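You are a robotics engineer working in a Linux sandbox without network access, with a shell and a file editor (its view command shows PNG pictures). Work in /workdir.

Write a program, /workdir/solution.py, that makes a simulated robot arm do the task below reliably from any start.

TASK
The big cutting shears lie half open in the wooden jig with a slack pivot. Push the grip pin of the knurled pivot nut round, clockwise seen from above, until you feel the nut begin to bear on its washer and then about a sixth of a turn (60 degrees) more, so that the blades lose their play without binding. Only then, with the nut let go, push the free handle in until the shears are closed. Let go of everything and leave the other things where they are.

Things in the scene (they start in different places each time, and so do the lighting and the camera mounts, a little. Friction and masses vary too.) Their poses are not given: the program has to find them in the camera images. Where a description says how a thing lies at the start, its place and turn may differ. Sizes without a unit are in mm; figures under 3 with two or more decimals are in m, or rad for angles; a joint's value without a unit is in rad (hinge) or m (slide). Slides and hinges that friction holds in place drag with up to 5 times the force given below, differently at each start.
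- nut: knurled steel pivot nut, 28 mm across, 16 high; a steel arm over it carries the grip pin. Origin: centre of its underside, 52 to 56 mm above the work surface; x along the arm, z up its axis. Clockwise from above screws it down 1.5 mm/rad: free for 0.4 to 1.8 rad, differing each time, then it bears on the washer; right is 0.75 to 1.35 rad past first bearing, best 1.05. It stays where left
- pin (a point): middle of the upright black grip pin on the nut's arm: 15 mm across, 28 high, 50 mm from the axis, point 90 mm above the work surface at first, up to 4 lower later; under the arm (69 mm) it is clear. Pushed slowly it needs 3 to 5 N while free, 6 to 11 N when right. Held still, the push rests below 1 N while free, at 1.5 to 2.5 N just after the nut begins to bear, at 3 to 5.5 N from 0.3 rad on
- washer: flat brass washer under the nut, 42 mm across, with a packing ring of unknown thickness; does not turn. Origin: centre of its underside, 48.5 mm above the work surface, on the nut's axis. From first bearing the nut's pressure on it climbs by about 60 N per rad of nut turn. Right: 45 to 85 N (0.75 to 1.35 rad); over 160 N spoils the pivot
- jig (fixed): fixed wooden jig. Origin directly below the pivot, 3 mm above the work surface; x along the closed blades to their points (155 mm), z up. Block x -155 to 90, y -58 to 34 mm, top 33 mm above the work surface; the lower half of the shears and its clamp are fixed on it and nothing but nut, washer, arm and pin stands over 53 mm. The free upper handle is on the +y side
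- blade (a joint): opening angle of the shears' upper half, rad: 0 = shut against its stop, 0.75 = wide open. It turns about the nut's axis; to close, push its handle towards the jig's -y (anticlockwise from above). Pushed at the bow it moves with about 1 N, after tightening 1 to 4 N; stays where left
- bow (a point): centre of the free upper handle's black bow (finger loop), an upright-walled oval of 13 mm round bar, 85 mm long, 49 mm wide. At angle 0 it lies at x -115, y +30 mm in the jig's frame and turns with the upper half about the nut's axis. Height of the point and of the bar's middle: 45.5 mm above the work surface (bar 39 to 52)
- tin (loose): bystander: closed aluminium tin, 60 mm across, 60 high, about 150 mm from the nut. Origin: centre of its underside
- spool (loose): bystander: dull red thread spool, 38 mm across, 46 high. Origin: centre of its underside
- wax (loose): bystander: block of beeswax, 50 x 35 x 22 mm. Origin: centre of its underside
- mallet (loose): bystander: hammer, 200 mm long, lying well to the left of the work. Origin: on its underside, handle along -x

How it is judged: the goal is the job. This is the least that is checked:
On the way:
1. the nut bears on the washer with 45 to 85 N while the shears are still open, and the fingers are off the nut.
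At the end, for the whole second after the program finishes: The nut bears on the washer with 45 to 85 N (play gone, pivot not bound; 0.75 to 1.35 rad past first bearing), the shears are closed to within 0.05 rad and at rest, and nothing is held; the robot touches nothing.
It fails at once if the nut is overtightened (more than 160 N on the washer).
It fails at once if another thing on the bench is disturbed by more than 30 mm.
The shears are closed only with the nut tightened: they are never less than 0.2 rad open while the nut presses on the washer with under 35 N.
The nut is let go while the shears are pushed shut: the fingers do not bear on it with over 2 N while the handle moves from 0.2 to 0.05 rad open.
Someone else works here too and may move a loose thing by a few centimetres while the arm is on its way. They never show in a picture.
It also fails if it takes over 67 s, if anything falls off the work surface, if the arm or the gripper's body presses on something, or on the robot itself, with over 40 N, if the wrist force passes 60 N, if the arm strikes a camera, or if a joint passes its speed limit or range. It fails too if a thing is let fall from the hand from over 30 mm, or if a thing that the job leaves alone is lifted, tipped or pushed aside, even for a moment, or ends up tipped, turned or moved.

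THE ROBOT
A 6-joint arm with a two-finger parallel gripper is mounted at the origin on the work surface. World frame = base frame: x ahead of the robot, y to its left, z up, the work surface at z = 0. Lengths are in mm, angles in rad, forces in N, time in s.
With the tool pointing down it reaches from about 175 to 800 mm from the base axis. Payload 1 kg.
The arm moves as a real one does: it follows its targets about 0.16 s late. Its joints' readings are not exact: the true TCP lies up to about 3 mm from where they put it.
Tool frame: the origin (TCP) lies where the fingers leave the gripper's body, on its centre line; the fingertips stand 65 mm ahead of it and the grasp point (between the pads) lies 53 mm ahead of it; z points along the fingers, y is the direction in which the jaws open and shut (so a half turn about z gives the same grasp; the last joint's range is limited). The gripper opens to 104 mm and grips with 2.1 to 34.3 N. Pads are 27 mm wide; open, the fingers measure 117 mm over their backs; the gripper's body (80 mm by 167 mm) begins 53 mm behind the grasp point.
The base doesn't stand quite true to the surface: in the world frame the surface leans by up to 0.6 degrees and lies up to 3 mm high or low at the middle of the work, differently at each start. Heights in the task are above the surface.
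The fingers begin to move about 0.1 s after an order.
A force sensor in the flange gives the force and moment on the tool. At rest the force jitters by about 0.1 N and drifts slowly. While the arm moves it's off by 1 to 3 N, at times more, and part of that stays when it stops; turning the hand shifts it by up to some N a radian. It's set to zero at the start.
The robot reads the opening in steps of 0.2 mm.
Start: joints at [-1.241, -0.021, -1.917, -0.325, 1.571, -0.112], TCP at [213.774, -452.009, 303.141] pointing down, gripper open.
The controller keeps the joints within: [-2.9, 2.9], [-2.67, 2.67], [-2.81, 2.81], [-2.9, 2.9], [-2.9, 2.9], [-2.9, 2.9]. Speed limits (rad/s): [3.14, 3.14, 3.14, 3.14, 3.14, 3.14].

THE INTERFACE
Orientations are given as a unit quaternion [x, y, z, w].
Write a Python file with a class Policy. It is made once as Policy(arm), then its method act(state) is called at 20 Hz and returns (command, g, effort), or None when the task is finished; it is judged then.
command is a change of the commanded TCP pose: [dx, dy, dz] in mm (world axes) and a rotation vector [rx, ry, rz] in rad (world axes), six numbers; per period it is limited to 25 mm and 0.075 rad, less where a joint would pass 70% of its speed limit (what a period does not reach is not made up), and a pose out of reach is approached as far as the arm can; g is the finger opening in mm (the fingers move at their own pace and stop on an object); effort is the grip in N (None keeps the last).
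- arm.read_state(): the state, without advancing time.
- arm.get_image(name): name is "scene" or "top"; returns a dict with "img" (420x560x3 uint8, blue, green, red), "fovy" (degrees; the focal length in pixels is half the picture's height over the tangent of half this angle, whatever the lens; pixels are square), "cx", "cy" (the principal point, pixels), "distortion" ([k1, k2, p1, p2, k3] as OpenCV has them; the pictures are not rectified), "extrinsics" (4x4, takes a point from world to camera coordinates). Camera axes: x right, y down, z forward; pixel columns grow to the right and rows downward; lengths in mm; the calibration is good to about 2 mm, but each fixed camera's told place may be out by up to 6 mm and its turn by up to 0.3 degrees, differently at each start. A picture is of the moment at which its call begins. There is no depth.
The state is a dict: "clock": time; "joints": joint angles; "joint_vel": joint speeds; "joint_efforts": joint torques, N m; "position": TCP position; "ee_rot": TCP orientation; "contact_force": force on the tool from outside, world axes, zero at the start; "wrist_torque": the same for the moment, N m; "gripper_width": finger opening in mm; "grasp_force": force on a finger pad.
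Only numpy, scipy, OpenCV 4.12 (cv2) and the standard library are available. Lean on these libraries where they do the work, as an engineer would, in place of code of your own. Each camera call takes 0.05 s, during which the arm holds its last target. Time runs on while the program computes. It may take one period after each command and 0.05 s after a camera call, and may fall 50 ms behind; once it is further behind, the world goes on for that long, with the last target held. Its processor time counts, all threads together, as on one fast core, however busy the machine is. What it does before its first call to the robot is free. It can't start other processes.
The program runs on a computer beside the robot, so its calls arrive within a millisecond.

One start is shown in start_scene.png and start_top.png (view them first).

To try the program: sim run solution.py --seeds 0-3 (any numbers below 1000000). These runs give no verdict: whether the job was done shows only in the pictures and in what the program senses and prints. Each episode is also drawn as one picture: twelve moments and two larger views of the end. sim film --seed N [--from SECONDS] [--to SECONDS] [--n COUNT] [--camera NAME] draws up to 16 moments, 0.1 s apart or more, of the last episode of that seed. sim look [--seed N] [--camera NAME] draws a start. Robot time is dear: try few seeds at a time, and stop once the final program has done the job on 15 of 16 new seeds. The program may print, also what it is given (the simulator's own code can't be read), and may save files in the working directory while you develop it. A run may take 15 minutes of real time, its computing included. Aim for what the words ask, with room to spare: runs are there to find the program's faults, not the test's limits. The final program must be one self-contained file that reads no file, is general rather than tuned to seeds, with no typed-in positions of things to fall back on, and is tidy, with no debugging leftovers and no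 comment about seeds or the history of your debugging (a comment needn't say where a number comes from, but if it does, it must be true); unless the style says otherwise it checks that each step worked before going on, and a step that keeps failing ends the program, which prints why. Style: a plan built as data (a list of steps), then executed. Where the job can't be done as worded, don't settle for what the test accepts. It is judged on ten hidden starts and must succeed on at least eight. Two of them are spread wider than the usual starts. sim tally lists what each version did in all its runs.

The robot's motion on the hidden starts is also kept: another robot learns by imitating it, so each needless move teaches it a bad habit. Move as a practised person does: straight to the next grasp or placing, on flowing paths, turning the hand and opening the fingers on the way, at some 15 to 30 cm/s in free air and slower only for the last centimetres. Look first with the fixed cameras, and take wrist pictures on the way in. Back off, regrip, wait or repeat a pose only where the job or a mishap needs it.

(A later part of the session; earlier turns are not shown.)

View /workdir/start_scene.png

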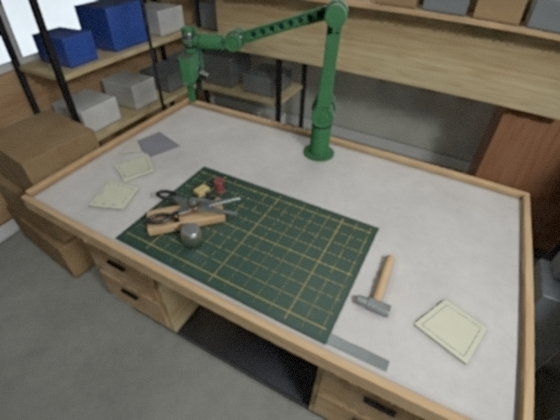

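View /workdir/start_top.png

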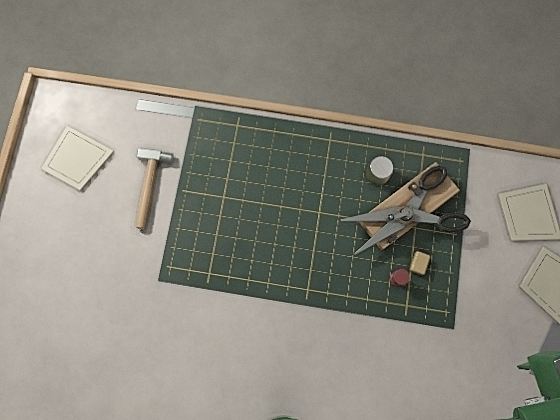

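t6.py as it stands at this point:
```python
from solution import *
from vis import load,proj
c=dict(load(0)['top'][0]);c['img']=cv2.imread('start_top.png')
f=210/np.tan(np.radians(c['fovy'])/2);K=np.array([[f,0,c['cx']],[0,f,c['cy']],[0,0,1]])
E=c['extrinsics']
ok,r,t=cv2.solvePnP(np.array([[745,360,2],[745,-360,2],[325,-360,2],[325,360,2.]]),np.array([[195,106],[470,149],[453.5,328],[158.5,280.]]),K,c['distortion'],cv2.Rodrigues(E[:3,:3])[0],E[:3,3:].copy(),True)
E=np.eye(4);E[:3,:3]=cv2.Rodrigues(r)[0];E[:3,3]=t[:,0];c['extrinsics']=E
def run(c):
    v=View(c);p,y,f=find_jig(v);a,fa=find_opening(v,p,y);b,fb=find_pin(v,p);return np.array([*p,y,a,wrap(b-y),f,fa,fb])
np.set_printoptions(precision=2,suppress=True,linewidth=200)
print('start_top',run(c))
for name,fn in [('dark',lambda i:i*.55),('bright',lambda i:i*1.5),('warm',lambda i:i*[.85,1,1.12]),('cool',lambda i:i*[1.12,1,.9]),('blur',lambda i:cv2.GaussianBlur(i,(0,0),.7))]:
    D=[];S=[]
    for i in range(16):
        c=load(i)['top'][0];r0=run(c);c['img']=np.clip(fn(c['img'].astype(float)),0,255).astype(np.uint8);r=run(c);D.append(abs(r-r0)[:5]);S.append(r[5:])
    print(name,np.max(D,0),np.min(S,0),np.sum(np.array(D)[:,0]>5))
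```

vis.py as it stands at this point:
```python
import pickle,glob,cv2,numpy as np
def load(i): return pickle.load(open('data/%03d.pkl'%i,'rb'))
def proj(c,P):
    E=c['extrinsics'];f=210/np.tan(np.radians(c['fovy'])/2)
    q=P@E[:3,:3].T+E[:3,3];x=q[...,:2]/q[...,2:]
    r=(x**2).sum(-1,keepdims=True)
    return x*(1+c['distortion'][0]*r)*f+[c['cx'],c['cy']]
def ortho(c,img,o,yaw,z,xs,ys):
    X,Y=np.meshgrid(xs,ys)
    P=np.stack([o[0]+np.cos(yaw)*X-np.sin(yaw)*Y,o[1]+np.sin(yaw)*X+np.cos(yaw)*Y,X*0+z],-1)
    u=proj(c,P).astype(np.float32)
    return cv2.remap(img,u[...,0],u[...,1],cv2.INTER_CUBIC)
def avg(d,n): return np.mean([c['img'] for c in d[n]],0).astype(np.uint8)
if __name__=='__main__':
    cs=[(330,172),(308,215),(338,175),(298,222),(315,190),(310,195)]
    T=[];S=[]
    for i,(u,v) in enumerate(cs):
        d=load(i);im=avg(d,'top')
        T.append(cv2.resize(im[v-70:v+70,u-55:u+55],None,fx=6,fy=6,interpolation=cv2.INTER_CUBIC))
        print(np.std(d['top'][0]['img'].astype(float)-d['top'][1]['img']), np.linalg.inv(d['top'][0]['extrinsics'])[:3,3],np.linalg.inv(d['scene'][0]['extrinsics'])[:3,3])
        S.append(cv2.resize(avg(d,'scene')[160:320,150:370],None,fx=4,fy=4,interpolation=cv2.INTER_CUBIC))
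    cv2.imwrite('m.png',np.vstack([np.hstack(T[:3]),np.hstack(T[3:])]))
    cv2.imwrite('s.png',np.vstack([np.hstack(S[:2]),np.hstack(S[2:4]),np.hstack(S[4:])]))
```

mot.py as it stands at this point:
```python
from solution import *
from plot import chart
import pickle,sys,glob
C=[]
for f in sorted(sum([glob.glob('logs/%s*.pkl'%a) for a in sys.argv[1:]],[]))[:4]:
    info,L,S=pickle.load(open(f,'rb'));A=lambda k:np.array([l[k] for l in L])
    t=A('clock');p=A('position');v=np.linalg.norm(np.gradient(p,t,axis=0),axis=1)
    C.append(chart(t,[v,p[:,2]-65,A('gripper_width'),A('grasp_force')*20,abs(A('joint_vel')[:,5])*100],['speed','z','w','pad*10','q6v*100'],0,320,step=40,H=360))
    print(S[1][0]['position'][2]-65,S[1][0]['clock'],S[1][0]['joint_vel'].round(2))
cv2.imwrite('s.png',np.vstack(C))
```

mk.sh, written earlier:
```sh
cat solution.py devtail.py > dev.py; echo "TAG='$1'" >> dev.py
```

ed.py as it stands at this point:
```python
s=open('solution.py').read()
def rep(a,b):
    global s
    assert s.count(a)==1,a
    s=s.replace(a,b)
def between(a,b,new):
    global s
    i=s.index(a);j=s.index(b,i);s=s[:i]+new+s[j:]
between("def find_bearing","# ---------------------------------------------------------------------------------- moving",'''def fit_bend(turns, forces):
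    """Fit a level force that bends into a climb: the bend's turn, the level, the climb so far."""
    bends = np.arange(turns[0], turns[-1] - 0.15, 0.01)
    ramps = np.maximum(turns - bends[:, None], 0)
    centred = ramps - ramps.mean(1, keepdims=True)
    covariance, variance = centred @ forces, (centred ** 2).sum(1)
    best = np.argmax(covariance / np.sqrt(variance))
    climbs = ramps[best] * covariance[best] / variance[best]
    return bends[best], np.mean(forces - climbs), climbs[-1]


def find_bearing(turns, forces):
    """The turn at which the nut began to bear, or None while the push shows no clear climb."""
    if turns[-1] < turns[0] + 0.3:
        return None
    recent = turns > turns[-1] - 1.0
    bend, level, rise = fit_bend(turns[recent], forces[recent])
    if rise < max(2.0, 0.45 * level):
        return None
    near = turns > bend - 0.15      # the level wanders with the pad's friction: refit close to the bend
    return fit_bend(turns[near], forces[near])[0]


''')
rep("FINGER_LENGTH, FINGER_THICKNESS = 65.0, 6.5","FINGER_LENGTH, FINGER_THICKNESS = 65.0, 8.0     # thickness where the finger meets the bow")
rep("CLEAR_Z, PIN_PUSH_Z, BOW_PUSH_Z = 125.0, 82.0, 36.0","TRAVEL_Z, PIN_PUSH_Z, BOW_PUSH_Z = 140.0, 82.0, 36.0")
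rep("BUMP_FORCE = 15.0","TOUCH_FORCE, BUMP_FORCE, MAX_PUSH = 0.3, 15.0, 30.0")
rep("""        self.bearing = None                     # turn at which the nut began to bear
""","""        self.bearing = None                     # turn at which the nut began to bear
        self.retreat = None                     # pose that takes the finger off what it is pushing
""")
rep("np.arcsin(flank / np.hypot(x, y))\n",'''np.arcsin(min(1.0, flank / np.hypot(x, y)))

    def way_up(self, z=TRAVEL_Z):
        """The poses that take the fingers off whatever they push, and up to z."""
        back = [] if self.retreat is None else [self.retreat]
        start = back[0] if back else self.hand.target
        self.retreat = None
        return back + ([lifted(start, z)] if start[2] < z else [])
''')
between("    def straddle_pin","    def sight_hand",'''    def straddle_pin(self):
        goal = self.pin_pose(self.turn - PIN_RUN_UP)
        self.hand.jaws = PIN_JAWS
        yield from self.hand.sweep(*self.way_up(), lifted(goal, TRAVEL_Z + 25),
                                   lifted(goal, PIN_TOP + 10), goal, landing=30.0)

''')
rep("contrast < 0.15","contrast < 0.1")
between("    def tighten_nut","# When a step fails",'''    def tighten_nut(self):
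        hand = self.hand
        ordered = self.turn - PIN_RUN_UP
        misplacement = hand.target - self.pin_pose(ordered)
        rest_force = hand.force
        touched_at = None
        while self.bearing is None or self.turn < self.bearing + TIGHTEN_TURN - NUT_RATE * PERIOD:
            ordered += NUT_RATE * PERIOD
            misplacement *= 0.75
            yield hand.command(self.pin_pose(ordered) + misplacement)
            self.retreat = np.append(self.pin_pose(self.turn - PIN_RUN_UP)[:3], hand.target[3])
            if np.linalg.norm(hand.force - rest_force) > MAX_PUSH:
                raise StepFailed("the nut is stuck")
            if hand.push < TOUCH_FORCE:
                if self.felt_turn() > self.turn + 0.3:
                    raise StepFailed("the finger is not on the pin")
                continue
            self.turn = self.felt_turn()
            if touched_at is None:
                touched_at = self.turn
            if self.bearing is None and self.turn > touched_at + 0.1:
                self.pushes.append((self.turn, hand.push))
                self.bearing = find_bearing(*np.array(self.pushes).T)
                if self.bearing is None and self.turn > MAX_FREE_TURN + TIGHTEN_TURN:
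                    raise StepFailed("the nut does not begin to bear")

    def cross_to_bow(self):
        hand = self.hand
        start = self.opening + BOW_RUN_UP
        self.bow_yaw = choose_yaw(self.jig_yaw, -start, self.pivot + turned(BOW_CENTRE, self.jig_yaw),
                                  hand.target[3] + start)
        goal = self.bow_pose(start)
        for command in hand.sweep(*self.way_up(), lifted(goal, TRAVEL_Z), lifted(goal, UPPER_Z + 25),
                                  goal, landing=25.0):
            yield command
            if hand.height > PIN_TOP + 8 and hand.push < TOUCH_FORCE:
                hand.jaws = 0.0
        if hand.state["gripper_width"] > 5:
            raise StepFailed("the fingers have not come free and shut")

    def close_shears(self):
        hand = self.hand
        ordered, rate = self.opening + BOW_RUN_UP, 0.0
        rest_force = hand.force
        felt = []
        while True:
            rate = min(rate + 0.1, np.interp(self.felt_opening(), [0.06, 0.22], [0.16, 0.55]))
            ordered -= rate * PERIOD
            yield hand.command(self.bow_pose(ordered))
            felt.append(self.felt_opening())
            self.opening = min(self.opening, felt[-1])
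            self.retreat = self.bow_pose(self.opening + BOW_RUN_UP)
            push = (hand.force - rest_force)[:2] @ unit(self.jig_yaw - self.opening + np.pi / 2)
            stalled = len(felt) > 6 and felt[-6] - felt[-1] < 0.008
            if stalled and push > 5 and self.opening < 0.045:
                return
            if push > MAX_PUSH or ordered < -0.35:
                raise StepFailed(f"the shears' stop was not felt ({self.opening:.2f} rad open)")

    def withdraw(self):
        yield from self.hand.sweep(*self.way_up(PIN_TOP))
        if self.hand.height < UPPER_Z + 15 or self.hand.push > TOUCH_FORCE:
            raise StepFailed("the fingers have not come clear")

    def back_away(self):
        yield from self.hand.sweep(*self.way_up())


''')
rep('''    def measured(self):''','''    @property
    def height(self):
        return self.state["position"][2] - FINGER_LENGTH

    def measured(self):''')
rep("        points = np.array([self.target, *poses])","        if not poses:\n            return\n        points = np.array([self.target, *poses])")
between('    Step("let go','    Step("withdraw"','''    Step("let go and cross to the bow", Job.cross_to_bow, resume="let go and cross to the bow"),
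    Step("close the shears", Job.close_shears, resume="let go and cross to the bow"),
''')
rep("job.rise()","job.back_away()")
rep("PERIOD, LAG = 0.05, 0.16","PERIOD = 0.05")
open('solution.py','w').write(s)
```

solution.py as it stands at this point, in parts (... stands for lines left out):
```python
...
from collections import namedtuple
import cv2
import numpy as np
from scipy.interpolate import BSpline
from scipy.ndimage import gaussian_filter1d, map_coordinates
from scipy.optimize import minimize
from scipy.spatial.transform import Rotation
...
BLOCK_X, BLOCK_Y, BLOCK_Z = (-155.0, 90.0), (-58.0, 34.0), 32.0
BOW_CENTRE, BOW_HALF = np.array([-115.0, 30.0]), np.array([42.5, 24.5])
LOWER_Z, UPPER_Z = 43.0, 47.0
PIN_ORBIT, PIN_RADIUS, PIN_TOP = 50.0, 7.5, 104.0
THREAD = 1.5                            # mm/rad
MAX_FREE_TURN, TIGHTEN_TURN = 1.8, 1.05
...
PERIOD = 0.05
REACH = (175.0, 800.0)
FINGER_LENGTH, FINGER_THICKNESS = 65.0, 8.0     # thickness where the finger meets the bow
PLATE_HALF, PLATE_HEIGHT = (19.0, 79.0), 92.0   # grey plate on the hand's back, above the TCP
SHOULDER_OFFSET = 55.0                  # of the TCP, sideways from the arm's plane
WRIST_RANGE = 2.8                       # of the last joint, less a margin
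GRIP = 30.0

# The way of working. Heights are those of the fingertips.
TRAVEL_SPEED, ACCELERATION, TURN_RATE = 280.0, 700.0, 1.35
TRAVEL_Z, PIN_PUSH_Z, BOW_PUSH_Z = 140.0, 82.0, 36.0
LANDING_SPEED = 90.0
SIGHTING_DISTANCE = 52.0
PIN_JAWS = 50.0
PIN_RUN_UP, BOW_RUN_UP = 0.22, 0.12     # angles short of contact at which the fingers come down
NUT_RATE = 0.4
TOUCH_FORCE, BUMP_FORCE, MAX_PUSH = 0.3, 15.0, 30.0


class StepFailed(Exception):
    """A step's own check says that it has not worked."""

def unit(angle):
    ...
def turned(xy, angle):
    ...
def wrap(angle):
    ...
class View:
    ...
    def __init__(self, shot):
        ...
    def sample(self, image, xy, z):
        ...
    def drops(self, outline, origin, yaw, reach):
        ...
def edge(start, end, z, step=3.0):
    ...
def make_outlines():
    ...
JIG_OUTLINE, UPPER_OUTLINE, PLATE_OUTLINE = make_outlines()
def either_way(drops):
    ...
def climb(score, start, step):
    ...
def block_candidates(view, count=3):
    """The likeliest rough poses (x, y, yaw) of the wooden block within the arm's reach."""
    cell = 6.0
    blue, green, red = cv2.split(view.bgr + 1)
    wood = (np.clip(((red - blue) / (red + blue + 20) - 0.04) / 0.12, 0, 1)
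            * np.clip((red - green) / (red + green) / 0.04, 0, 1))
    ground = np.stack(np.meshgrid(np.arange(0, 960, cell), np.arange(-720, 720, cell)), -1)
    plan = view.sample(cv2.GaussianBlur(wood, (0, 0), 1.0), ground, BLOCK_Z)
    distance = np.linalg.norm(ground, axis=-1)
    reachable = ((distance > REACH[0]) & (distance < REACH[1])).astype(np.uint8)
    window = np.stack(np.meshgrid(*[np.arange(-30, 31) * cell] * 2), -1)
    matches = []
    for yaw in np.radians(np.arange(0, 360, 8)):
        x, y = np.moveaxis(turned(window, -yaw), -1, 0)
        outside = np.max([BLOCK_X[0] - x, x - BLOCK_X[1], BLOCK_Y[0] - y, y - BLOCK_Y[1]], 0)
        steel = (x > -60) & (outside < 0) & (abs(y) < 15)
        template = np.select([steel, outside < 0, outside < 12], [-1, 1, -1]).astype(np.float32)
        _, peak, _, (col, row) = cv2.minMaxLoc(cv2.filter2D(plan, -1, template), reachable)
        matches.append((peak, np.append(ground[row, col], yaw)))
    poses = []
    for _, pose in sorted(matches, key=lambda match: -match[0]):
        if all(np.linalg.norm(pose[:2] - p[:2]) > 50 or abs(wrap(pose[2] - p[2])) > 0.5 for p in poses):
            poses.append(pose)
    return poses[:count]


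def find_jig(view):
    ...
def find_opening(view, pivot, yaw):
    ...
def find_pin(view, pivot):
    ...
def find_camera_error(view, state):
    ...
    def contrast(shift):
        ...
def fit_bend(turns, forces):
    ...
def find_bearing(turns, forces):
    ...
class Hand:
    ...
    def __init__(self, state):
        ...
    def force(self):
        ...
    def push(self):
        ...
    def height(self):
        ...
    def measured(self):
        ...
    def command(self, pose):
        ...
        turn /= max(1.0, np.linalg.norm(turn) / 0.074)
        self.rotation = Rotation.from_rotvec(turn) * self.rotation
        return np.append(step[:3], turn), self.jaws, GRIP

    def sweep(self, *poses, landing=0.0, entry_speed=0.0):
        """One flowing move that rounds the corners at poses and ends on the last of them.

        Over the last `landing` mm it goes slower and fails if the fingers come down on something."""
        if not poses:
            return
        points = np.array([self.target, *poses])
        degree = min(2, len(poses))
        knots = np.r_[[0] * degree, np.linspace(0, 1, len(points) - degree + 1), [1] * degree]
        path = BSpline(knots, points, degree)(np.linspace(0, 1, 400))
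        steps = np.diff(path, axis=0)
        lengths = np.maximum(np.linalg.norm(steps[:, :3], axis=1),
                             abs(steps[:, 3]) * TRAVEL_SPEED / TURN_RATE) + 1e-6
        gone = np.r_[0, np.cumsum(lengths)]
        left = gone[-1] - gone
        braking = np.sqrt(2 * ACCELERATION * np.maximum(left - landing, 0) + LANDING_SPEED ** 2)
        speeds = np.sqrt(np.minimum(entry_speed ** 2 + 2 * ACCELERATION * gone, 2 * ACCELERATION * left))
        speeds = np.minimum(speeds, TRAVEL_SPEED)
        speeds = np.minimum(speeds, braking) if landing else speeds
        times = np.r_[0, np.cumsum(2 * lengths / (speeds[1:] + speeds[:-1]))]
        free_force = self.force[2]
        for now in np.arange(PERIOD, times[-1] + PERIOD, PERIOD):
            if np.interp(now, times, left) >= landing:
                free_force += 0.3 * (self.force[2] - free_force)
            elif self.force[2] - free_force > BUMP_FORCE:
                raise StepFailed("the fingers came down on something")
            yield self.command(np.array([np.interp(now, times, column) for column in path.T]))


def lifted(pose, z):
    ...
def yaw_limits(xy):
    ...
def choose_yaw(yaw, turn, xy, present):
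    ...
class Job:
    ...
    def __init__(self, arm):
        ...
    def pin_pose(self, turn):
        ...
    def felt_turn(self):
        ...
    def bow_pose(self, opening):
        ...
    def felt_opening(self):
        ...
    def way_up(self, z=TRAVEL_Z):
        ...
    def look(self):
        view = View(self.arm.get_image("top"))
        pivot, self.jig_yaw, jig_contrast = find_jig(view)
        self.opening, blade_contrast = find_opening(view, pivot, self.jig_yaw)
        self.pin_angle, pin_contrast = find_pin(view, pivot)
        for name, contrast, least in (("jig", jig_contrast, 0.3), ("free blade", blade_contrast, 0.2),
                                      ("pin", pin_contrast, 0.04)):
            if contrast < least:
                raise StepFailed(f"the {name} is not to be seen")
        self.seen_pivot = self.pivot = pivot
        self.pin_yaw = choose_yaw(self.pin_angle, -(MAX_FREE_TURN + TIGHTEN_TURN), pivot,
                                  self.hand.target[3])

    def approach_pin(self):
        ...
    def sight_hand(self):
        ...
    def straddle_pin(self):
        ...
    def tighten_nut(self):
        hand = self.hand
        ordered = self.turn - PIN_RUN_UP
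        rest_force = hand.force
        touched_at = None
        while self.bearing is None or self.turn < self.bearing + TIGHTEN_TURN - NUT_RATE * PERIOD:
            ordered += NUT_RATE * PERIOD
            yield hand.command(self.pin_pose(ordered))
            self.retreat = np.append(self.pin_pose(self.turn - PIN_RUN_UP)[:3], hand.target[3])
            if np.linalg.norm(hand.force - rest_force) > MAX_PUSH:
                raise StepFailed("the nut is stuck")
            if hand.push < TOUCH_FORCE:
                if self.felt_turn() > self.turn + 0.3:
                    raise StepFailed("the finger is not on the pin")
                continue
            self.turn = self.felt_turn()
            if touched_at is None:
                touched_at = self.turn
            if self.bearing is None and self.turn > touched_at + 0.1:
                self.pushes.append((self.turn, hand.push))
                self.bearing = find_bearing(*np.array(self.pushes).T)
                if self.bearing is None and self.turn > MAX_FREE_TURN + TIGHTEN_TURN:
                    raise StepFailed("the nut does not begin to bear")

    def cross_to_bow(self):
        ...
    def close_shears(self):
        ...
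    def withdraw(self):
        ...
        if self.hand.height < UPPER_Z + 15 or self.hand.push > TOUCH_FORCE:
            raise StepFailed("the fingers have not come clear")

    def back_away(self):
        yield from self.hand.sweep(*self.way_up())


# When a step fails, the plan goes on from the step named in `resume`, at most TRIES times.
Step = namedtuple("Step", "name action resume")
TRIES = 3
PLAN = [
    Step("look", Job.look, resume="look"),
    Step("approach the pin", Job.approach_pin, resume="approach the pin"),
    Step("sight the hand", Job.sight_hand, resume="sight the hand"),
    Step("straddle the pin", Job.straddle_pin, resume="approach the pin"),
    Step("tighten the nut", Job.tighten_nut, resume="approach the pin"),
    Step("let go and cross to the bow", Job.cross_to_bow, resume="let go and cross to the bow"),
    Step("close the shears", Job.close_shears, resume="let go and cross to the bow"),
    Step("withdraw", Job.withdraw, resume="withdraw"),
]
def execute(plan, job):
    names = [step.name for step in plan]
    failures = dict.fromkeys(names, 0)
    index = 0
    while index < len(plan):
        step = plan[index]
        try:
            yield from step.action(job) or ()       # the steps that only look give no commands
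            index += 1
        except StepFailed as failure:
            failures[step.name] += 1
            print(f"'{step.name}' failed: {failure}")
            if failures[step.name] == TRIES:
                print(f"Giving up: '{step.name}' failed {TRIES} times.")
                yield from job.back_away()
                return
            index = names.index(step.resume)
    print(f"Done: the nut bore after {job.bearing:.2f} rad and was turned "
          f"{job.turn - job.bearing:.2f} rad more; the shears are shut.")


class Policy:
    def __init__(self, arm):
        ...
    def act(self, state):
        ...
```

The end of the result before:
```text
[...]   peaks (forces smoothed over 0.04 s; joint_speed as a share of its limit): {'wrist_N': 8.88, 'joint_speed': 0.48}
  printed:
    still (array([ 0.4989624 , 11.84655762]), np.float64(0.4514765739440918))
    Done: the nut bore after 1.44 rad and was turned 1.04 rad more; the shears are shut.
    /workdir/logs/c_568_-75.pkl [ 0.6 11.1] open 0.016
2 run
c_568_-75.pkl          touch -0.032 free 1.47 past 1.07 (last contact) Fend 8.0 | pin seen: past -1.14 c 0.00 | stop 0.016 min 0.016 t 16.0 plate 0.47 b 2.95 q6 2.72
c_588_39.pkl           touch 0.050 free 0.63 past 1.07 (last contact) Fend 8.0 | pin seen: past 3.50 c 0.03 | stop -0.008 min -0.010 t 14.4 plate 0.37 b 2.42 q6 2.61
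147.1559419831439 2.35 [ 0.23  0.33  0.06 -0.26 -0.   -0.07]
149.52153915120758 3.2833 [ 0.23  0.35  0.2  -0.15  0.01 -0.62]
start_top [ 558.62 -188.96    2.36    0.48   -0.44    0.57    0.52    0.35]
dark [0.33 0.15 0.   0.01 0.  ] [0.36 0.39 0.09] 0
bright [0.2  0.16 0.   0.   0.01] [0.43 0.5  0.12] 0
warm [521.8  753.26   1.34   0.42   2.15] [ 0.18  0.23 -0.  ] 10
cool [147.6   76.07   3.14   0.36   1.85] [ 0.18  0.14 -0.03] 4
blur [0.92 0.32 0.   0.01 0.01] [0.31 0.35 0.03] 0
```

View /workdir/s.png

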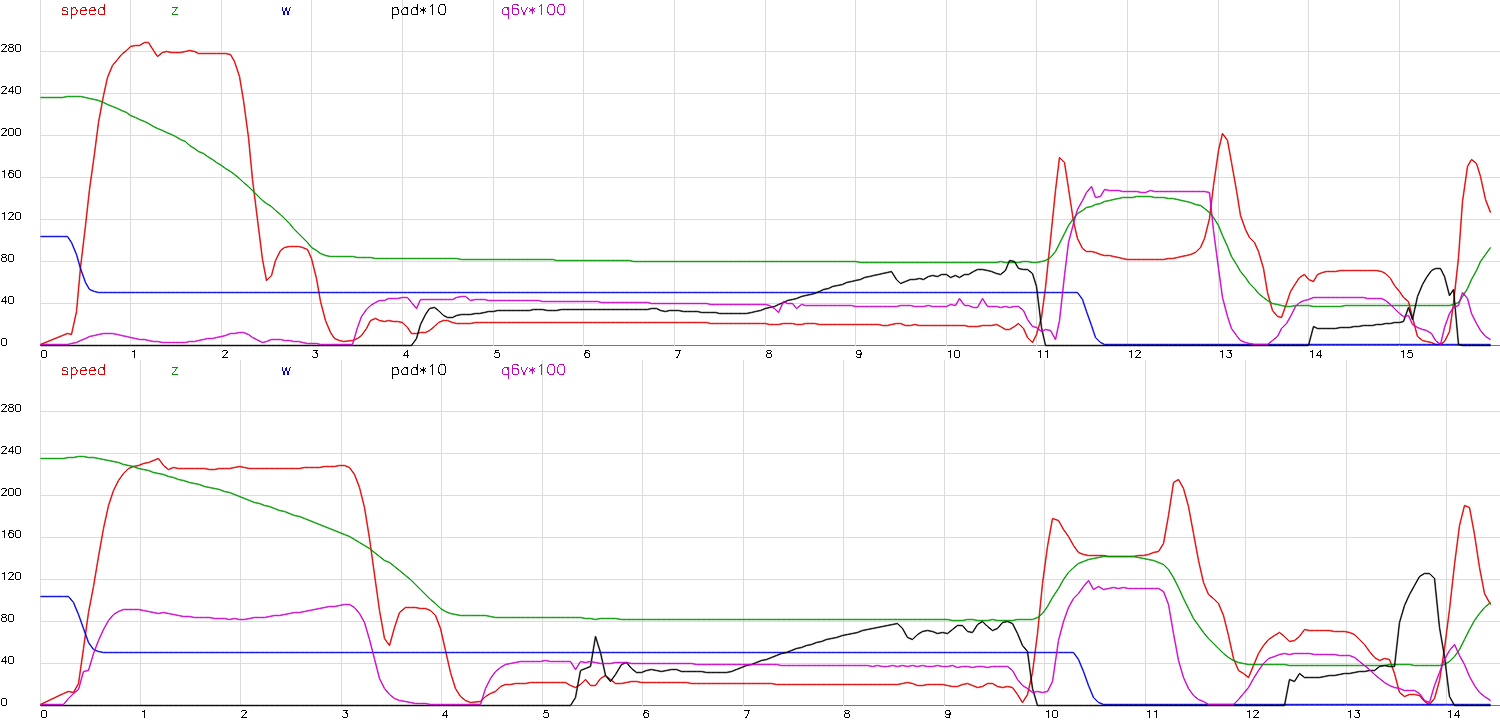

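```bash
cd /workdir; cat > ed3.py <<'E'
exec(open('ed.py').read().split('between("def find_bearing"')[0])
rep("""    blue, green, red = cv2.split(view.bgr + 1)
""","""    pixels = view.bgr[::4, ::4].reshape(-1, 3)
    brightness = pixels.sum(1)
    bench = np.median(pixels[brightness >= np.percentile(brightness, 70)], 0)    # gives the white balance
    blue, green, red = np.moveaxis(view.bgr * bench.mean() / bench + 1, -1, 0)
""")
rep("(red - blue) / (red + blue + 20) - 0.04)","(red - blue) / (red + blue + 20) - 0.02)")
open('solution.py','w').write(s)
E
python3 ed3.py; python3 t6.py
cat > t7.py <<'E'
from solution import *
from vis import load
import glob,pickle
shots=[load(i)['top'][0] for i in range(16)]+[pickle.load(open(f,'rb'))[2][0][1] for f in sorted(glob.glob('logs/b_*'))]
D=[]
for c in shots:
    v=View(c);p,y,f=find_jig(v);D.append((v,p,y,find_pin(v,p)[0]))
angles = np.arange(0, 2 * np.pi, 0.01)
def sc(view,pivot,mode,rs,k,blur):
    centres = pivot + (PIN_ORBIT + np.arange(-2, 3))[:, None, None] * unit(angles)
    spokes = unit(np.arange(16) * np.pi / 8)
    im=view.light if not blur else cv2.GaussianBlur(view.light,(0,0),.6)
    cap, rim, beyond = (view.sample(im, centres[:, :, None] + r * spokes, PIN_TOP) for r in rs)
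    if mode==0: ring = np.minimum(cap.mean(-1, keepdims=True), beyond) - rim;s=ring.mean(-1)-k*ring.std(-1)
    if mode==1: ring = np.clip(np.minimum(cap.mean(-1, keepdims=True), beyond) - rim,-1,.3);s=ring.mean(-1)-k*ring.std(-1)
    if mode==2: a=np.clip(cap.mean(-1,keepdims=True)-rim,-.4,.4);b=np.clip(beyond-rim,-.4,.4);s=np.minimum(a.mean(-1)-k*a.std(-1),b.mean(-1)-k*b.std(-1))
    return gaussian_filter1d(s.max(0),2,mode='wrap')
for mode in (0,1,2):
  for rs in ((1.5,6,10.5),(1,5.5,10)):
    for k in (0,.5,1):
      o=[]
      for blur in (0,1):
        R=[]
        for v,p,y,b in D:
            s=sc(v,p,mode,rs,k,blur);far=abs(wrap(angles-b))>.2;R.append((s[~far].max(),s[far].max(),wrap(angles[far][s[far].argmax()]-y)))
        R=np.array(R);o.append('min true %.2f max false %.2f at %.1f min gap %.2f mean %.2f'%(R[:,0].min(),R[:,1].max(),R[R[:,1].argmax(),2],(R[:,0]-R[:,1]).min(),(R[:,0]-R[:,1]).mean()))
      print(mode,rs,k,' | '.join(o))
print(np.round([wrap(b-y) for v,p,y,b in D],2))
E
python3 t7.py
```

```text
start_top [ 558.62 -188.96    2.36    0.48   -0.44    0.57    0.52    0.35]
dark [0.33 0.15 0.   0.01 0.  ] [0.36 0.39 0.09] 0
bright [0.21 0.16 0.   0.   0.01] [0.43 0.5  0.12] 0
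warm [0.09 0.08 0.   0.01 0.  ] [0.43 0.47 0.12] 0
cool [0.12 0.07 0.   0.01 0.  ] [0.41 0.44 0.11] 0
blur [0.8  0.27 0.   0.01 0.01] [0.31 0.35 0.03] 0
0 (1.5, 6, 10.5) 0 min true 0.22 max false 0.20 at 1.9 min gap 0.07 mean 0.26 | min true 0.15 max false 0.14 at 1.9 min gap 0.07 mean 0.19
0 (1.5, 6, 10.5) 0.5 min true 0.11 max false 0.07 at 1.9 min gap 0.12 mean 0.24 | min true 0.06 max false 0.05 at 1.9 min gap 0.07 mean 0.17
0 (1.5, 6, 10.5) 1 min true 0.01 max false -0.00 at 1.3 min gap 0.02 mean 0.19 | min true -0.02 max false -0.00 at 1.3 min gap -0.01 mean 0.12
0 (1, 5.5, 10) 0 min true 0.21 max false 0.20 at 1.9 min gap 0.08 mean 0.25 | min true 0.14 max false 0.14 at 1.9 min gap 0.07 mean 0.19
0 (1, 5.5, 10) 0.5 min true 0.10 max false 0.05 at 1.9 min gap 0.11 mean 0.23 | min true 0.05 max false 0.04 at 1.9 min gap 0.06 mean 0.16
0 (1, 5.5, 10) 1 min true -0.00 max false -0.00 at 1.5 min gap 0.01 mean 0.17 | min true -0.03 max false -0.00 at 1.5 min gap -0.02 mean 0.12
1 (1.5, 6, 10.5) 0 min true 0.16 max false 0.13 at 1.9 min gap 0.07 mean 0.20 | min true 0.12 max false 0.12 at 1.9 min gap 0.06 mean 0.17
1 (1.5, 6, 10.5) 0.5 min true 0.09 max false 0.04 at 1.9 min gap 0.08 mean 0.20 | min true 0.05 max false 0.04 at 1.9 min gap 0.06 mean 0.16
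1 (1.5, 6, 10.5) 1 min true 0.02 max false -0.00 at 1.3 min gap 0.03 mean 0.19 | min true -0.02 max false -0.00 at 1.3 min gap -0.00 mean 0.13
1 (1, 5.5, 10) 0 min true 0.16 max false 0.12 at 1.9 min gap 0.09 mean 0.19 | min true 0.12 max false 0.11 at 1.9 min gap 0.07 mean 0.17
1 (1, 5.5, 10) 0.5 min true 0.08 max false 0.02 at 1.9 min gap 0.09 mean 0.19 | min true 0.05 max false 0.03 at 1.9 min gap 0.05 mean 0.15
1 (1, 5.5, 10) 1 min true 0.01 max false -0.00 at 1.5 min gap 0.02 mean 0.17 | min true -0.02 max false -0.00 at 1.5 min gap -0.01 mean 0.12
2 (1.5, 6, 10.5) 0 min true 0.20 max false 0.18 at 1.9 min gap 0.09 mean 0.19 | min true 0.15 max false 0.16 at 1.9 min gap 0.06 mean 0.15
2 (1.5, 6, 10.5) 0.5 min true 0.11 max false 0.08 at 1.9 min gap 0.09 mean 0.21 | min true 0.07 max false 0.08 at 1.9 min gap 0.06 mean 0.16
2 (1.5, 6, 10.5) 1 min true 0.03 max false 0.02 at -2.6 min gap 0.03 mean 0.19 | min true -0.01 max false -0.01 at -2.8 min gap 0.01 mean 0.14
2 (1, 5.5, 10) 0 min true 0.18 max false 0.16 at 2.0 min gap 0.09 mean 0.18 | min true 0.14 max false 0.16 at 1.9 min gap 0.07 mean 0.14
2 (1, 5.5, 10) 0.5 min true 0.10 max false 0.08 at 0.6 min gap 0.07 mean 0.19 | min true 0.06 max false 0.07 at 1.9 min gap 0.06 mean 0.15
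2 (1, 5.5, 10) 1 min true 0.01 max false 0.03 at -2.7 min gap 0.02 mean 0.17 | min true -0.02 max false 0.00 at -2.7 min gap -0.01 mean 0.13
[-0.15 -0.09 -0.04 -0.11 -0.25 -0.02 -0.38 -0.18 -0.3  -0.26 -0.37 -0.22
 -0.09 -0.2  -0.11 -0.36 -0.25 -0.37 -0.3  -0.22 -0.22 -0.24 -0.13 -0.28]
```

```bash
cd /workdir; cat > ed4.py <<'E'
exec(open('ed.py').read().split('between("def find_bearing"')[0])
rep("pin_contrast, 0.04","pin_contrast, 0.03")
rep("""            if self.bearing is None and self.turn > touched_at + 0.1:
                self.pushes.append((self.turn, hand.push))
                self.bearing = find_bearing(*np.array(self.pushes).T)
                if self.bearing is None and self.turn > MAX_FREE_TURN + TIGHTEN_TURN:
                    raise StepFailed("the nut does not begin to bear")
""","""            if self.turn < touched_at + 0.1:    # the jolt of first contact is left out
                continue
            self.pushes.append((self.turn, hand.push))
            if self.bearing is None:
                self.bearing = find_bearing(*np.array(self.pushes).T)
            if self.bearing is None and self.turn > MAX_FREE_TURN + 0.65:
                raise StepFailed("the nut does not begin to bear")
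""")
between('    print(f"Done','\n\nclass Policy','''    print(f"Done: the nut bore after {job.bearing:.2f} rad and was turned {job.turn - job.bearing:.2f} rad "
          f"more, at {job.pushes[-1][1]:.1f} N; the handle met its stop at {job.opening:.3f} rad.")
''')
rep("""        Over the last `landing` mm it goes slower and fails if the fingers come down on something.""","""        It sets out at entry_speed. Over the last `landing` mm it goes slower, and fails if the
        fingers come down on something.""")
rep("SIGHTING_DISTANCE = 52.0","SIGHTING_DISTANCE = 52.0                # left to go to the pin when the hand's picture is taken")
rep("PIN_JAWS = 50.0","PIN_JAWS = 50.0                         # opening with which the fingers straddle the pin")
rep("NUT_RATE = 0.4","NUT_RATE = 0.4                          # rad/s")
rep("PIN_RUN_UP, BOW_RUN_UP = 0.22, 0.12   ","PIN_RUN_UP, BOW_RUN_UP = 0.22, 0.12  ")
rep("# When a step fails, the plan goes on from the step named in `resume`, at most TRIES times.","# When a step fails, the plan goes on from the step named in `resume`; TRIES failures end it.")
open('solution.py','w').write(s)
E
python3 ed4.py; sh mk.sh d; cat >> dev.py <<'E'
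_s=Job.sight_hand;N=[0]
def sight_hand(self):
    _s(self);N[0]+=1
    if N[0]==1: self.pivot=self.pivot+27*unit(self.pin_angle)
    if N[0]==2: self.pivot=self.pivot-20*unit(self.pin_angle+np.pi/2)
PLAN[2]=PLAN[2]._replace(action=sight_hand)
E
sim run dev.py --seeds 105; python3 ana.py d_; python3 mot.py d_; sed -n '15,50p;205,500p' solution.py
```

View /workdir/s.png

```text
seed 105: ran (18.72 s, 0.12 s of it while the program computed)
  peaks (forces smoothed over 0.04 s; joint_speed as a share of its limit): {'wrist_N': 50.54, 'joint_speed': 0.51}
  printed:
    'tighten the nut' failed: the finger is not on the pin
    'straddle the pin' failed: the fingers came down on something
    Done: the nut bore after 0.76 rad and was turned 1.04 rad more, at 6.2 N; the handle met its stop at -0.007 rad.
    /workdir/logs/d_535_30.pkl [6.9 9.4] open -0.007
seed 105 drawn, picture: /workdir/pics/film_36_105.png
1 run
d_535_30.pkl           touch -0.285 free 1.05 past 1.07 (last contact) Fend 42.3 | pin seen: past 1.04 c 0.26 | stop -0.007 min -0.007 t 17.3 plate 0.46 b 2.91 q6 2.16
148.52095591999964 2.5667 [ 0.25  0.37  0.08 -0.28 -0.   -0.  ]
from scipy.ndimage import gaussian_filter1d, map_coordinates
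from scipy.optimize import minimize
from scipy.spatial.transform import Rotation

# The work, in the jig's frame; heights are above the work surface.
BLOCK_X, BLOCK_Y, BLOCK_Z = (-155.0, 90.0), (-58.0, 34.0), 32.0
BOW_CENTRE, BOW_HALF = np.array([-115.0, 30.0]), np.array([42.5, 24.5])
LOWER_Z, UPPER_Z = 43.0, 47.0
PIN_ORBIT, PIN_RADIUS, PIN_TOP = 50.0, 7.5, 104.0
THREAD = 1.5                            # mm/rad
MAX_FREE_TURN, TIGHTEN_TURN = 1.8, 1.05

# The robot.
PERIOD = 0.05
REACH = (175.0, 800.0)
FINGER_LENGTH, FINGER_THICKNESS = 65.0, 8.0     # thickness where the finger meets the bow
PLATE_HALF, PLATE_HEIGHT = (19.0, 79.0), 92.0   # grey plate on the hand's back, above the TCP
SHOULDER_OFFSET = 55.0                  # of the TCP, sideways from the arm's plane
WRIST_RANGE = 2.8                       # of the last joint, less a margin
GRIP = 30.0

# The way of working. Heights are those of the fingertips.
TRAVEL_SPEED, ACCELERATION, TURN_RATE = 280.0, 700.0, 1.35
TRAVEL_Z, PIN_PUSH_Z, BOW_PUSH_Z = 140.0, 82.0, 36.0
LANDING_SPEED = 90.0
SIGHTING_DISTANCE = 52.0                # left to go to the pin when the hand's picture is taken
PIN_JAWS = 50.0                         # opening with which the fingers straddle the pin
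PIN_RUN_UP, BOW_RUN_UP = 0.22, 0.12    # angles short of contact at which the fingers come down
NUT_RATE = 0.4                          # rad/s
TOUCH_FORCE, BUMP_FORCE, MAX_PUSH = 0.3, 15.0, 30.0


class StepFailed(Exception):
    """A step's own check says that it has not worked."""


    local = np.column_stack([PLATE_OUTLINE[:, :2], np.full(len(PLATE_OUTLINE), -PLATE_HEIGHT)])
    points = local @ axes.T + state["position"]
    outline = np.column_stack([points[:, :2], PLATE_OUTLINE[:, 2:4] @ axes[:2, :2].T, points[:, 2]])

    def contrast(shift):
        return np.minimum(view.drops(outline, shift, 0.0, 2.0), 0.6).mean(-1)   # glints are capped

    shifts = np.stack(np.meshgrid(*[np.arange(-16.0, 17.0, 2.0)] * 2), -1).reshape(-1, 1, 2)
    return climb(contrast, shifts[np.argmax(contrast(shifts)), 0], 1.0)


# ---------------------------------------------------------------------------------- feeling

def fit_bend(turns, forces):
    """Fit a level force that bends into a climb: the bend's turn, the level, the climb so far."""
    bends = np.arange(turns[0], turns[-1] - 0.15, 0.01)
    ramps = np.maximum(turns - bends[:, None], 0)
    centred = ramps - ramps.mean(1, keepdims=True)
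    covariance, variance = centred @ forces, (centred ** 2).sum(1)
    best = np.argmax(covariance / np.sqrt(variance))
    climbs = ramps[best] * covariance[best] / variance[best]
    return bends[best], np.mean(forces - climbs), climbs[-1]


def find_bearing(turns, forces):
    """The turn at which the nut began to bear, or None while the push shows no clear climb."""
    if turns[-1] < turns[0] + 0.3:
        return None
    recent = turns > turns[-1] - 1.0
    bend, level, rise = fit_bend(turns[recent], forces[recent])
    if rise < max(2.0, 0.45 * level):
        return None
    near = turns > bend - 0.15      # the level wanders with the pad's friction: refit close to the bend
    return fit_bend(turns[near], forces[near])[0]


# ---------------------------------------------------------------------------------- moving

class Hand:
    """The gripper, pointing down. A pose is (x, y, fingertip height, yaw).

    The motions are generators that yield one command a period."""

    def __init__(self, state):
        self.state = state
        self.jaws = state["gripper_width"]
        self.rotation = Rotation.from_quat(state["ee_rot"])
        x_axis = self.rotation.apply([1, 0, 0])
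        self.target = np.append(np.subtract(state["position"], [0, 0, FINGER_LENGTH]),
                                np.arctan2(x_axis[1], x_axis[0]))

    @property
    def force(self):
        return np.asarray(self.state["contact_force"])

    @property
    def push(self):
        """Force on the one pad that touches; the reading is the mean of both pads."""
        return 2 * self.state["grasp_force"]

    @property
    def height(self):
        return self.state["position"][2] - FINGER_LENGTH

    def measured(self):
        """Where the point between the pads is in plan, and the hand's yaw."""
        axes = Rotation.from_quat(self.state["ee_rot"]).as_matrix()
        between = self.state["position"] + (FINGER_LENGTH - 10) * axes[:, 2]
        return between[:2], np.arctan2(axes[1, 0], axes[0, 0])

    def command(self, pose):
        """Move the target to pose, as far as one period allows."""
        step = pose - self.target
        step /= max(1.0, np.linalg.norm(step[:3]) / 24.0, abs(step[3]) / 0.072)
        self.target = self.target + step
        turn = (Rotation.from_euler("xz", [np.pi, self.target[3]]) * self.rotation.inv()).as_rotvec()
        turn /= max(1.0, np.linalg.norm(turn) / 0.074)
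        self.rotation = Rotation.from_rotvec(turn) * self.rotation
        return np.append(step[:3], turn), self.jaws, GRIP

    def sweep(self, *poses, landing=0.0, entry_speed=0.0):
        """One flowing move that rounds the corners at poses and ends on the last of them.

        It sets out at entry_speed. Over the last `landing` mm it goes slower, and fails if the
        fingers come down on something."""
        if not poses:
            return
        points = np.array([self.target, *poses])
        degree = min(2, len(poses))
        knots = np.r_[[0] * degree, np.linspace(0, 1, len(points) - degree + 1), [1] * degree]
        path = BSpline(knots, points, degree)(np.linspace(0, 1, 400))
        steps = np.diff(path, axis=0)
        lengths = np.maximum(np.linalg.norm(steps[:, :3], axis=1),
                             abs(steps[:, 3]) * TRAVEL_SPEED / TURN_RATE) + 1e-6
        gone = np.r_[0, np.cumsum(lengths)]
        left = gone[-1] - gone
        braking = np.sqrt(2 * ACCELERATION * np.maximum(left - landing, 0) + LANDING_SPEED ** 2)
        speeds = np.sqrt(np.minimum(entry_speed ** 2 + 2 * ACCELERATION * gone, 2 * ACCELERATION * left))
        speeds = np.minimum(speeds, TRAVEL_SPEED)
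        speeds = np.minimum(speeds, braking) if landing else speeds
        times = np.r_[0, np.cumsum(2 * lengths / (speeds[1:] + speeds[:-1]))]
        free_force = self.force[2]
        for now in np.arange(PERIOD, times[-1] + PERIOD, PERIOD):
            if np.interp(now, times, left) >= landing:
                free_force += 0.3 * (self.force[2] - free_force)
            elif self.force[2] - free_force > BUMP_FORCE:
                raise StepFailed("the fingers came down on something")
            yield self.command(np.array([np.interp(now, times, column) for column in path.T]))


def lifted(pose, z):
    return np.array([pose[0], pose[1], max(pose[2], z), pose[3]])


def yaw_limits(xy):
    """The least and greatest yaw that the last joint allows with the hand above xy."""
    first_joint = np.arctan2(xy[1], xy[0]) - np.arcsin(SHOULDER_OFFSET / np.linalg.norm(xy))
    return first_joint - WRIST_RANGE, first_joint + WRIST_RANGE


def choose_yaw(yaw, turn, xy, present):
    """Of the half turns of yaw, the one that leaves most room for a further turn, else the nearest."""
    low, high = yaw_limits(xy)
    options = wrap(yaw) + np.pi * np.arange(-2, 3)
    beyond = sum(np.maximum(low - y, 0) + np.maximum(y - high, 0) for y in (options, options + turn))
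    return options[np.argmin(beyond + 0.05 * abs(options - present))]


# ---------------------------------------------------------------------------------- the job

class Job:
    """What is known about the work, and the steps of the plan.

    A `turn` is the nut's, clockwise from where it stood at first."""

    def __init__(self, arm):
        self.arm = arm
        self.hand = Hand(arm.read_state())
        self.seen_pivot = self.pivot = None     # as the camera and as the arm would put it
        self.jig_yaw = self.opening = self.pin_angle = None
        self.pin_yaw = self.bow_yaw = None      # the hand's yaw at turn 0 and at opening 0
        self.turn = 0.0
        self.pushes = []                        # (turn, force) while the nut was turning steadily
        self.bearing = None                     # turn at which the nut began to bear
        self.retreat = None                     # pose that takes the finger off what it is pushing

    def pin_pose(self, turn):
        """The pose at which the trailing pad touches the pin."""
        angle = self.pin_angle - turn
        pin = self.pivot + PIN_ORBIT * unit(angle)
        yaw = np.clip(self.pin_yaw - turn, *yaw_limits(pin))
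        backward = unit(self.pin_angle + yaw - self.pin_yaw + np.pi / 2)
        return np.r_[pin - (PIN_JAWS / 2 - PIN_RADIUS) * backward, PIN_PUSH_Z - THREAD * turn, yaw]

    def felt_turn(self):
        """The turn at which the pin would touch the trailing pad where the pad really is."""
        xy, yaw = self.hand.measured()
        face = self.pin_angle + wrap(yaw - self.pin_yaw)
        offset = (xy - self.pivot) @ unit(face + np.pi / 2) + PIN_JAWS / 2 - PIN_RADIUS
        turn = self.pin_angle - face - np.arcsin(np.clip(offset / PIN_ORBIT, -1, 1))
        return self.turn + wrap(turn - self.turn)

    def bow_pose(self, opening):
        """The pose at which the back of the shut fingers touches the outside of the bow."""
        beside = BOW_CENTRE + [0, BOW_HALF[1] + FINGER_THICKNESS]
        xy = self.pivot + turned(beside, self.jig_yaw - opening)
        return np.r_[xy, BOW_PUSH_Z, self.bow_yaw - opening]

    def felt_opening(self):
        """The opening at which the bow would touch the fingers where they really are."""
        x, y = turned(self.hand.measured()[0] - self.pivot, -self.jig_yaw)
        flank = BOW_CENTRE[1] + BOW_HALF[1] + FINGER_THICKNESS
        return np.arctan2(y, -x) - np.arcsin(min(1.0, flank / np.hypot(x, y)))

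    def way_up(self, z=TRAVEL_Z):
        """The poses that take the fingers off whatever they push, and up to z."""
        back = [] if self.retreat is None else [self.retreat]
        start = back[0] if back else self.hand.target
        self.retreat = None
        return back + ([lifted(start, z)] if start[2] < z else [])

    def look(self):
        view = View(self.arm.get_image("top"))
        pivot, self.jig_yaw, jig_contrast = find_jig(view)
        self.opening, blade_contrast = find_opening(view, pivot, self.jig_yaw)
        self.pin_angle, pin_contrast = find_pin(view, pivot)
        for name, contrast, least in (("jig", jig_contrast, 0.3), ("free blade", blade_contrast, 0.2),
                                      ("pin", pin_contrast, 0.03)):
            if contrast < least:
                raise StepFailed(f"the {name} is not to be seen")
        self.seen_pivot = self.pivot = pivot
        self.pin_yaw = choose_yaw(self.pin_angle, -(MAX_FREE_TURN + TIGHTEN_TURN), pivot,
                                  self.hand.target[3])

    def approach_pin(self):
        """Head for the pin and hand over, still under way, just above it."""
        hand = self.hand
        goal = self.pin_pose(self.turn - PIN_RUN_UP)
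        hand.jaws = PIN_JAWS
        for command in hand.sweep(*self.way_up(), lifted(goal, TRAVEL_Z + 25), lifted(goal, PIN_TOP + 10),
                                  goal, landing=50.0):
            yield command
            if np.linalg.norm(hand.target[:3] - goal[:3]) < SIGHTING_DISTANCE and hand.height > PIN_TOP:
                return
        raise StepFailed("the hand did not get above the pin")

    def sight_hand(self):
        state = self.arm.read_state()
        error, contrast = find_camera_error(View(self.arm.get_image("top")), state)
        if contrast < 0.1:
            raise StepFailed("the hand is not to be seen where it should be")
        self.pivot = self.seen_pivot - error

    def straddle_pin(self):
        goal = self.pin_pose(self.turn - PIN_RUN_UP)
        yield from self.hand.sweep(lifted(goal, PIN_TOP + 8), goal, landing=np.inf,
                                   entry_speed=LANDING_SPEED)

    def tighten_nut(self):
        hand = self.hand
        ordered = self.turn - PIN_RUN_UP
        rest_force = hand.force
        touched_at = None
        while self.bearing is None or self.turn < self.bearing + TIGHTEN_TURN - NUT_RATE * PERIOD:
            ordered += NUT_RATE * PERIOD
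            yield hand.command(self.pin_pose(ordered))
            self.retreat = np.append(self.pin_pose(self.turn - PIN_RUN_UP)[:3], hand.target[3])
            if np.linalg.norm(hand.force - rest_force) > MAX_PUSH:
                raise StepFailed("the nut is stuck")
            if hand.push < TOUCH_FORCE:
                if self.felt_turn() > self.turn + 0.3:
                    raise StepFailed("the finger is not on the pin")
                continue
            self.turn = self.felt_turn()
            if touched_at is None:
                touched_at = self.turn
            if self.turn < touched_at + 0.1:    # the jolt of first contact is left out
                continue
            self.pushes.append((self.turn, hand.push))
            if self.bearing is None:
                self.bearing = find_bearing(*np.array(self.pushes).T)
            if self.bearing is None and self.turn > MAX_FREE_TURN + 0.65:
                raise StepFailed("the nut does not begin to bear")

    def cross_to_bow(self):
        hand = self.hand
        start = self.opening + BOW_RUN_UP
        self.bow_yaw = choose_yaw(self.jig_yaw, -start, self.pivot + turned(BOW_CENTRE, self.jig_yaw),
                                  hand.target[3] + start)
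        goal = self.bow_pose(start)
        for command in hand.sweep(*self.way_up(), lifted(goal, TRAVEL_Z), lifted(goal, UPPER_Z + 25),
                                  goal, landing=25.0):
            yield command
            if hand.height > PIN_TOP + 8 and hand.push < TOUCH_FORCE:
                hand.jaws = 0.0
        if hand.state["gripper_width"] > 5:
            raise StepFailed("the fingers have not come free and shut")

    def close_shears(self):
        hand = self.hand
        ordered, rate = self.opening + BOW_RUN_UP, 0.0
        rest_force = hand.force
        felt = []
        while True:
            rate = min(rate + 0.1, np.interp(self.felt_opening(), [0.06, 0.22], [0.16, 0.55]))
            ordered -= rate * PERIOD
            yield hand.command(self.bow_pose(ordered))
            felt.append(self.felt_opening())
            self.opening = min(self.opening, felt[-1])
            self.retreat = self.bow_pose(self.opening + BOW_RUN_UP)
            push = (hand.force - rest_force)[:2] @ unit(self.jig_yaw - self.opening + np.pi / 2)
            stalled = len(felt) > 4 and felt[-4] - felt[-1] < 0.005
            if stalled and push > 5 and self.opening < 0.045:
                return
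            if push > MAX_PUSH or ordered < -0.35:
                raise StepFailed(f"the shears' stop was not felt ({self.opening:.2f} rad open)")

    def withdraw(self):
        yield from self.hand.sweep(*self.way_up(PIN_TOP))
        if self.hand.height < UPPER_Z + 15 or self.hand.push > TOUCH_FORCE:
            raise StepFailed("the fingers have not come clear")

    def back_away(self):
        yield from self.hand.sweep(*self.way_up())


# When a step fails, the plan goes on from the step named in `resume`; TRIES failures end it.
Step = namedtuple("Step", "name action resume")
TRIES = 3
PLAN = [
    Step("look", Job.look, resume="look"),
    Step("approach the pin", Job.approach_pin, resume="approach the pin"),
    Step("sight the hand", Job.sight_hand, resume="sight the hand"),
    Step("straddle the pin", Job.straddle_pin, resume="approach the pin"),
    Step("tighten the nut", Job.tighten_nut, resume="approach the pin"),
    Step("let go and cross to the bow", Job.cross_to_bow, resume="let go and cross to the bow"),
```

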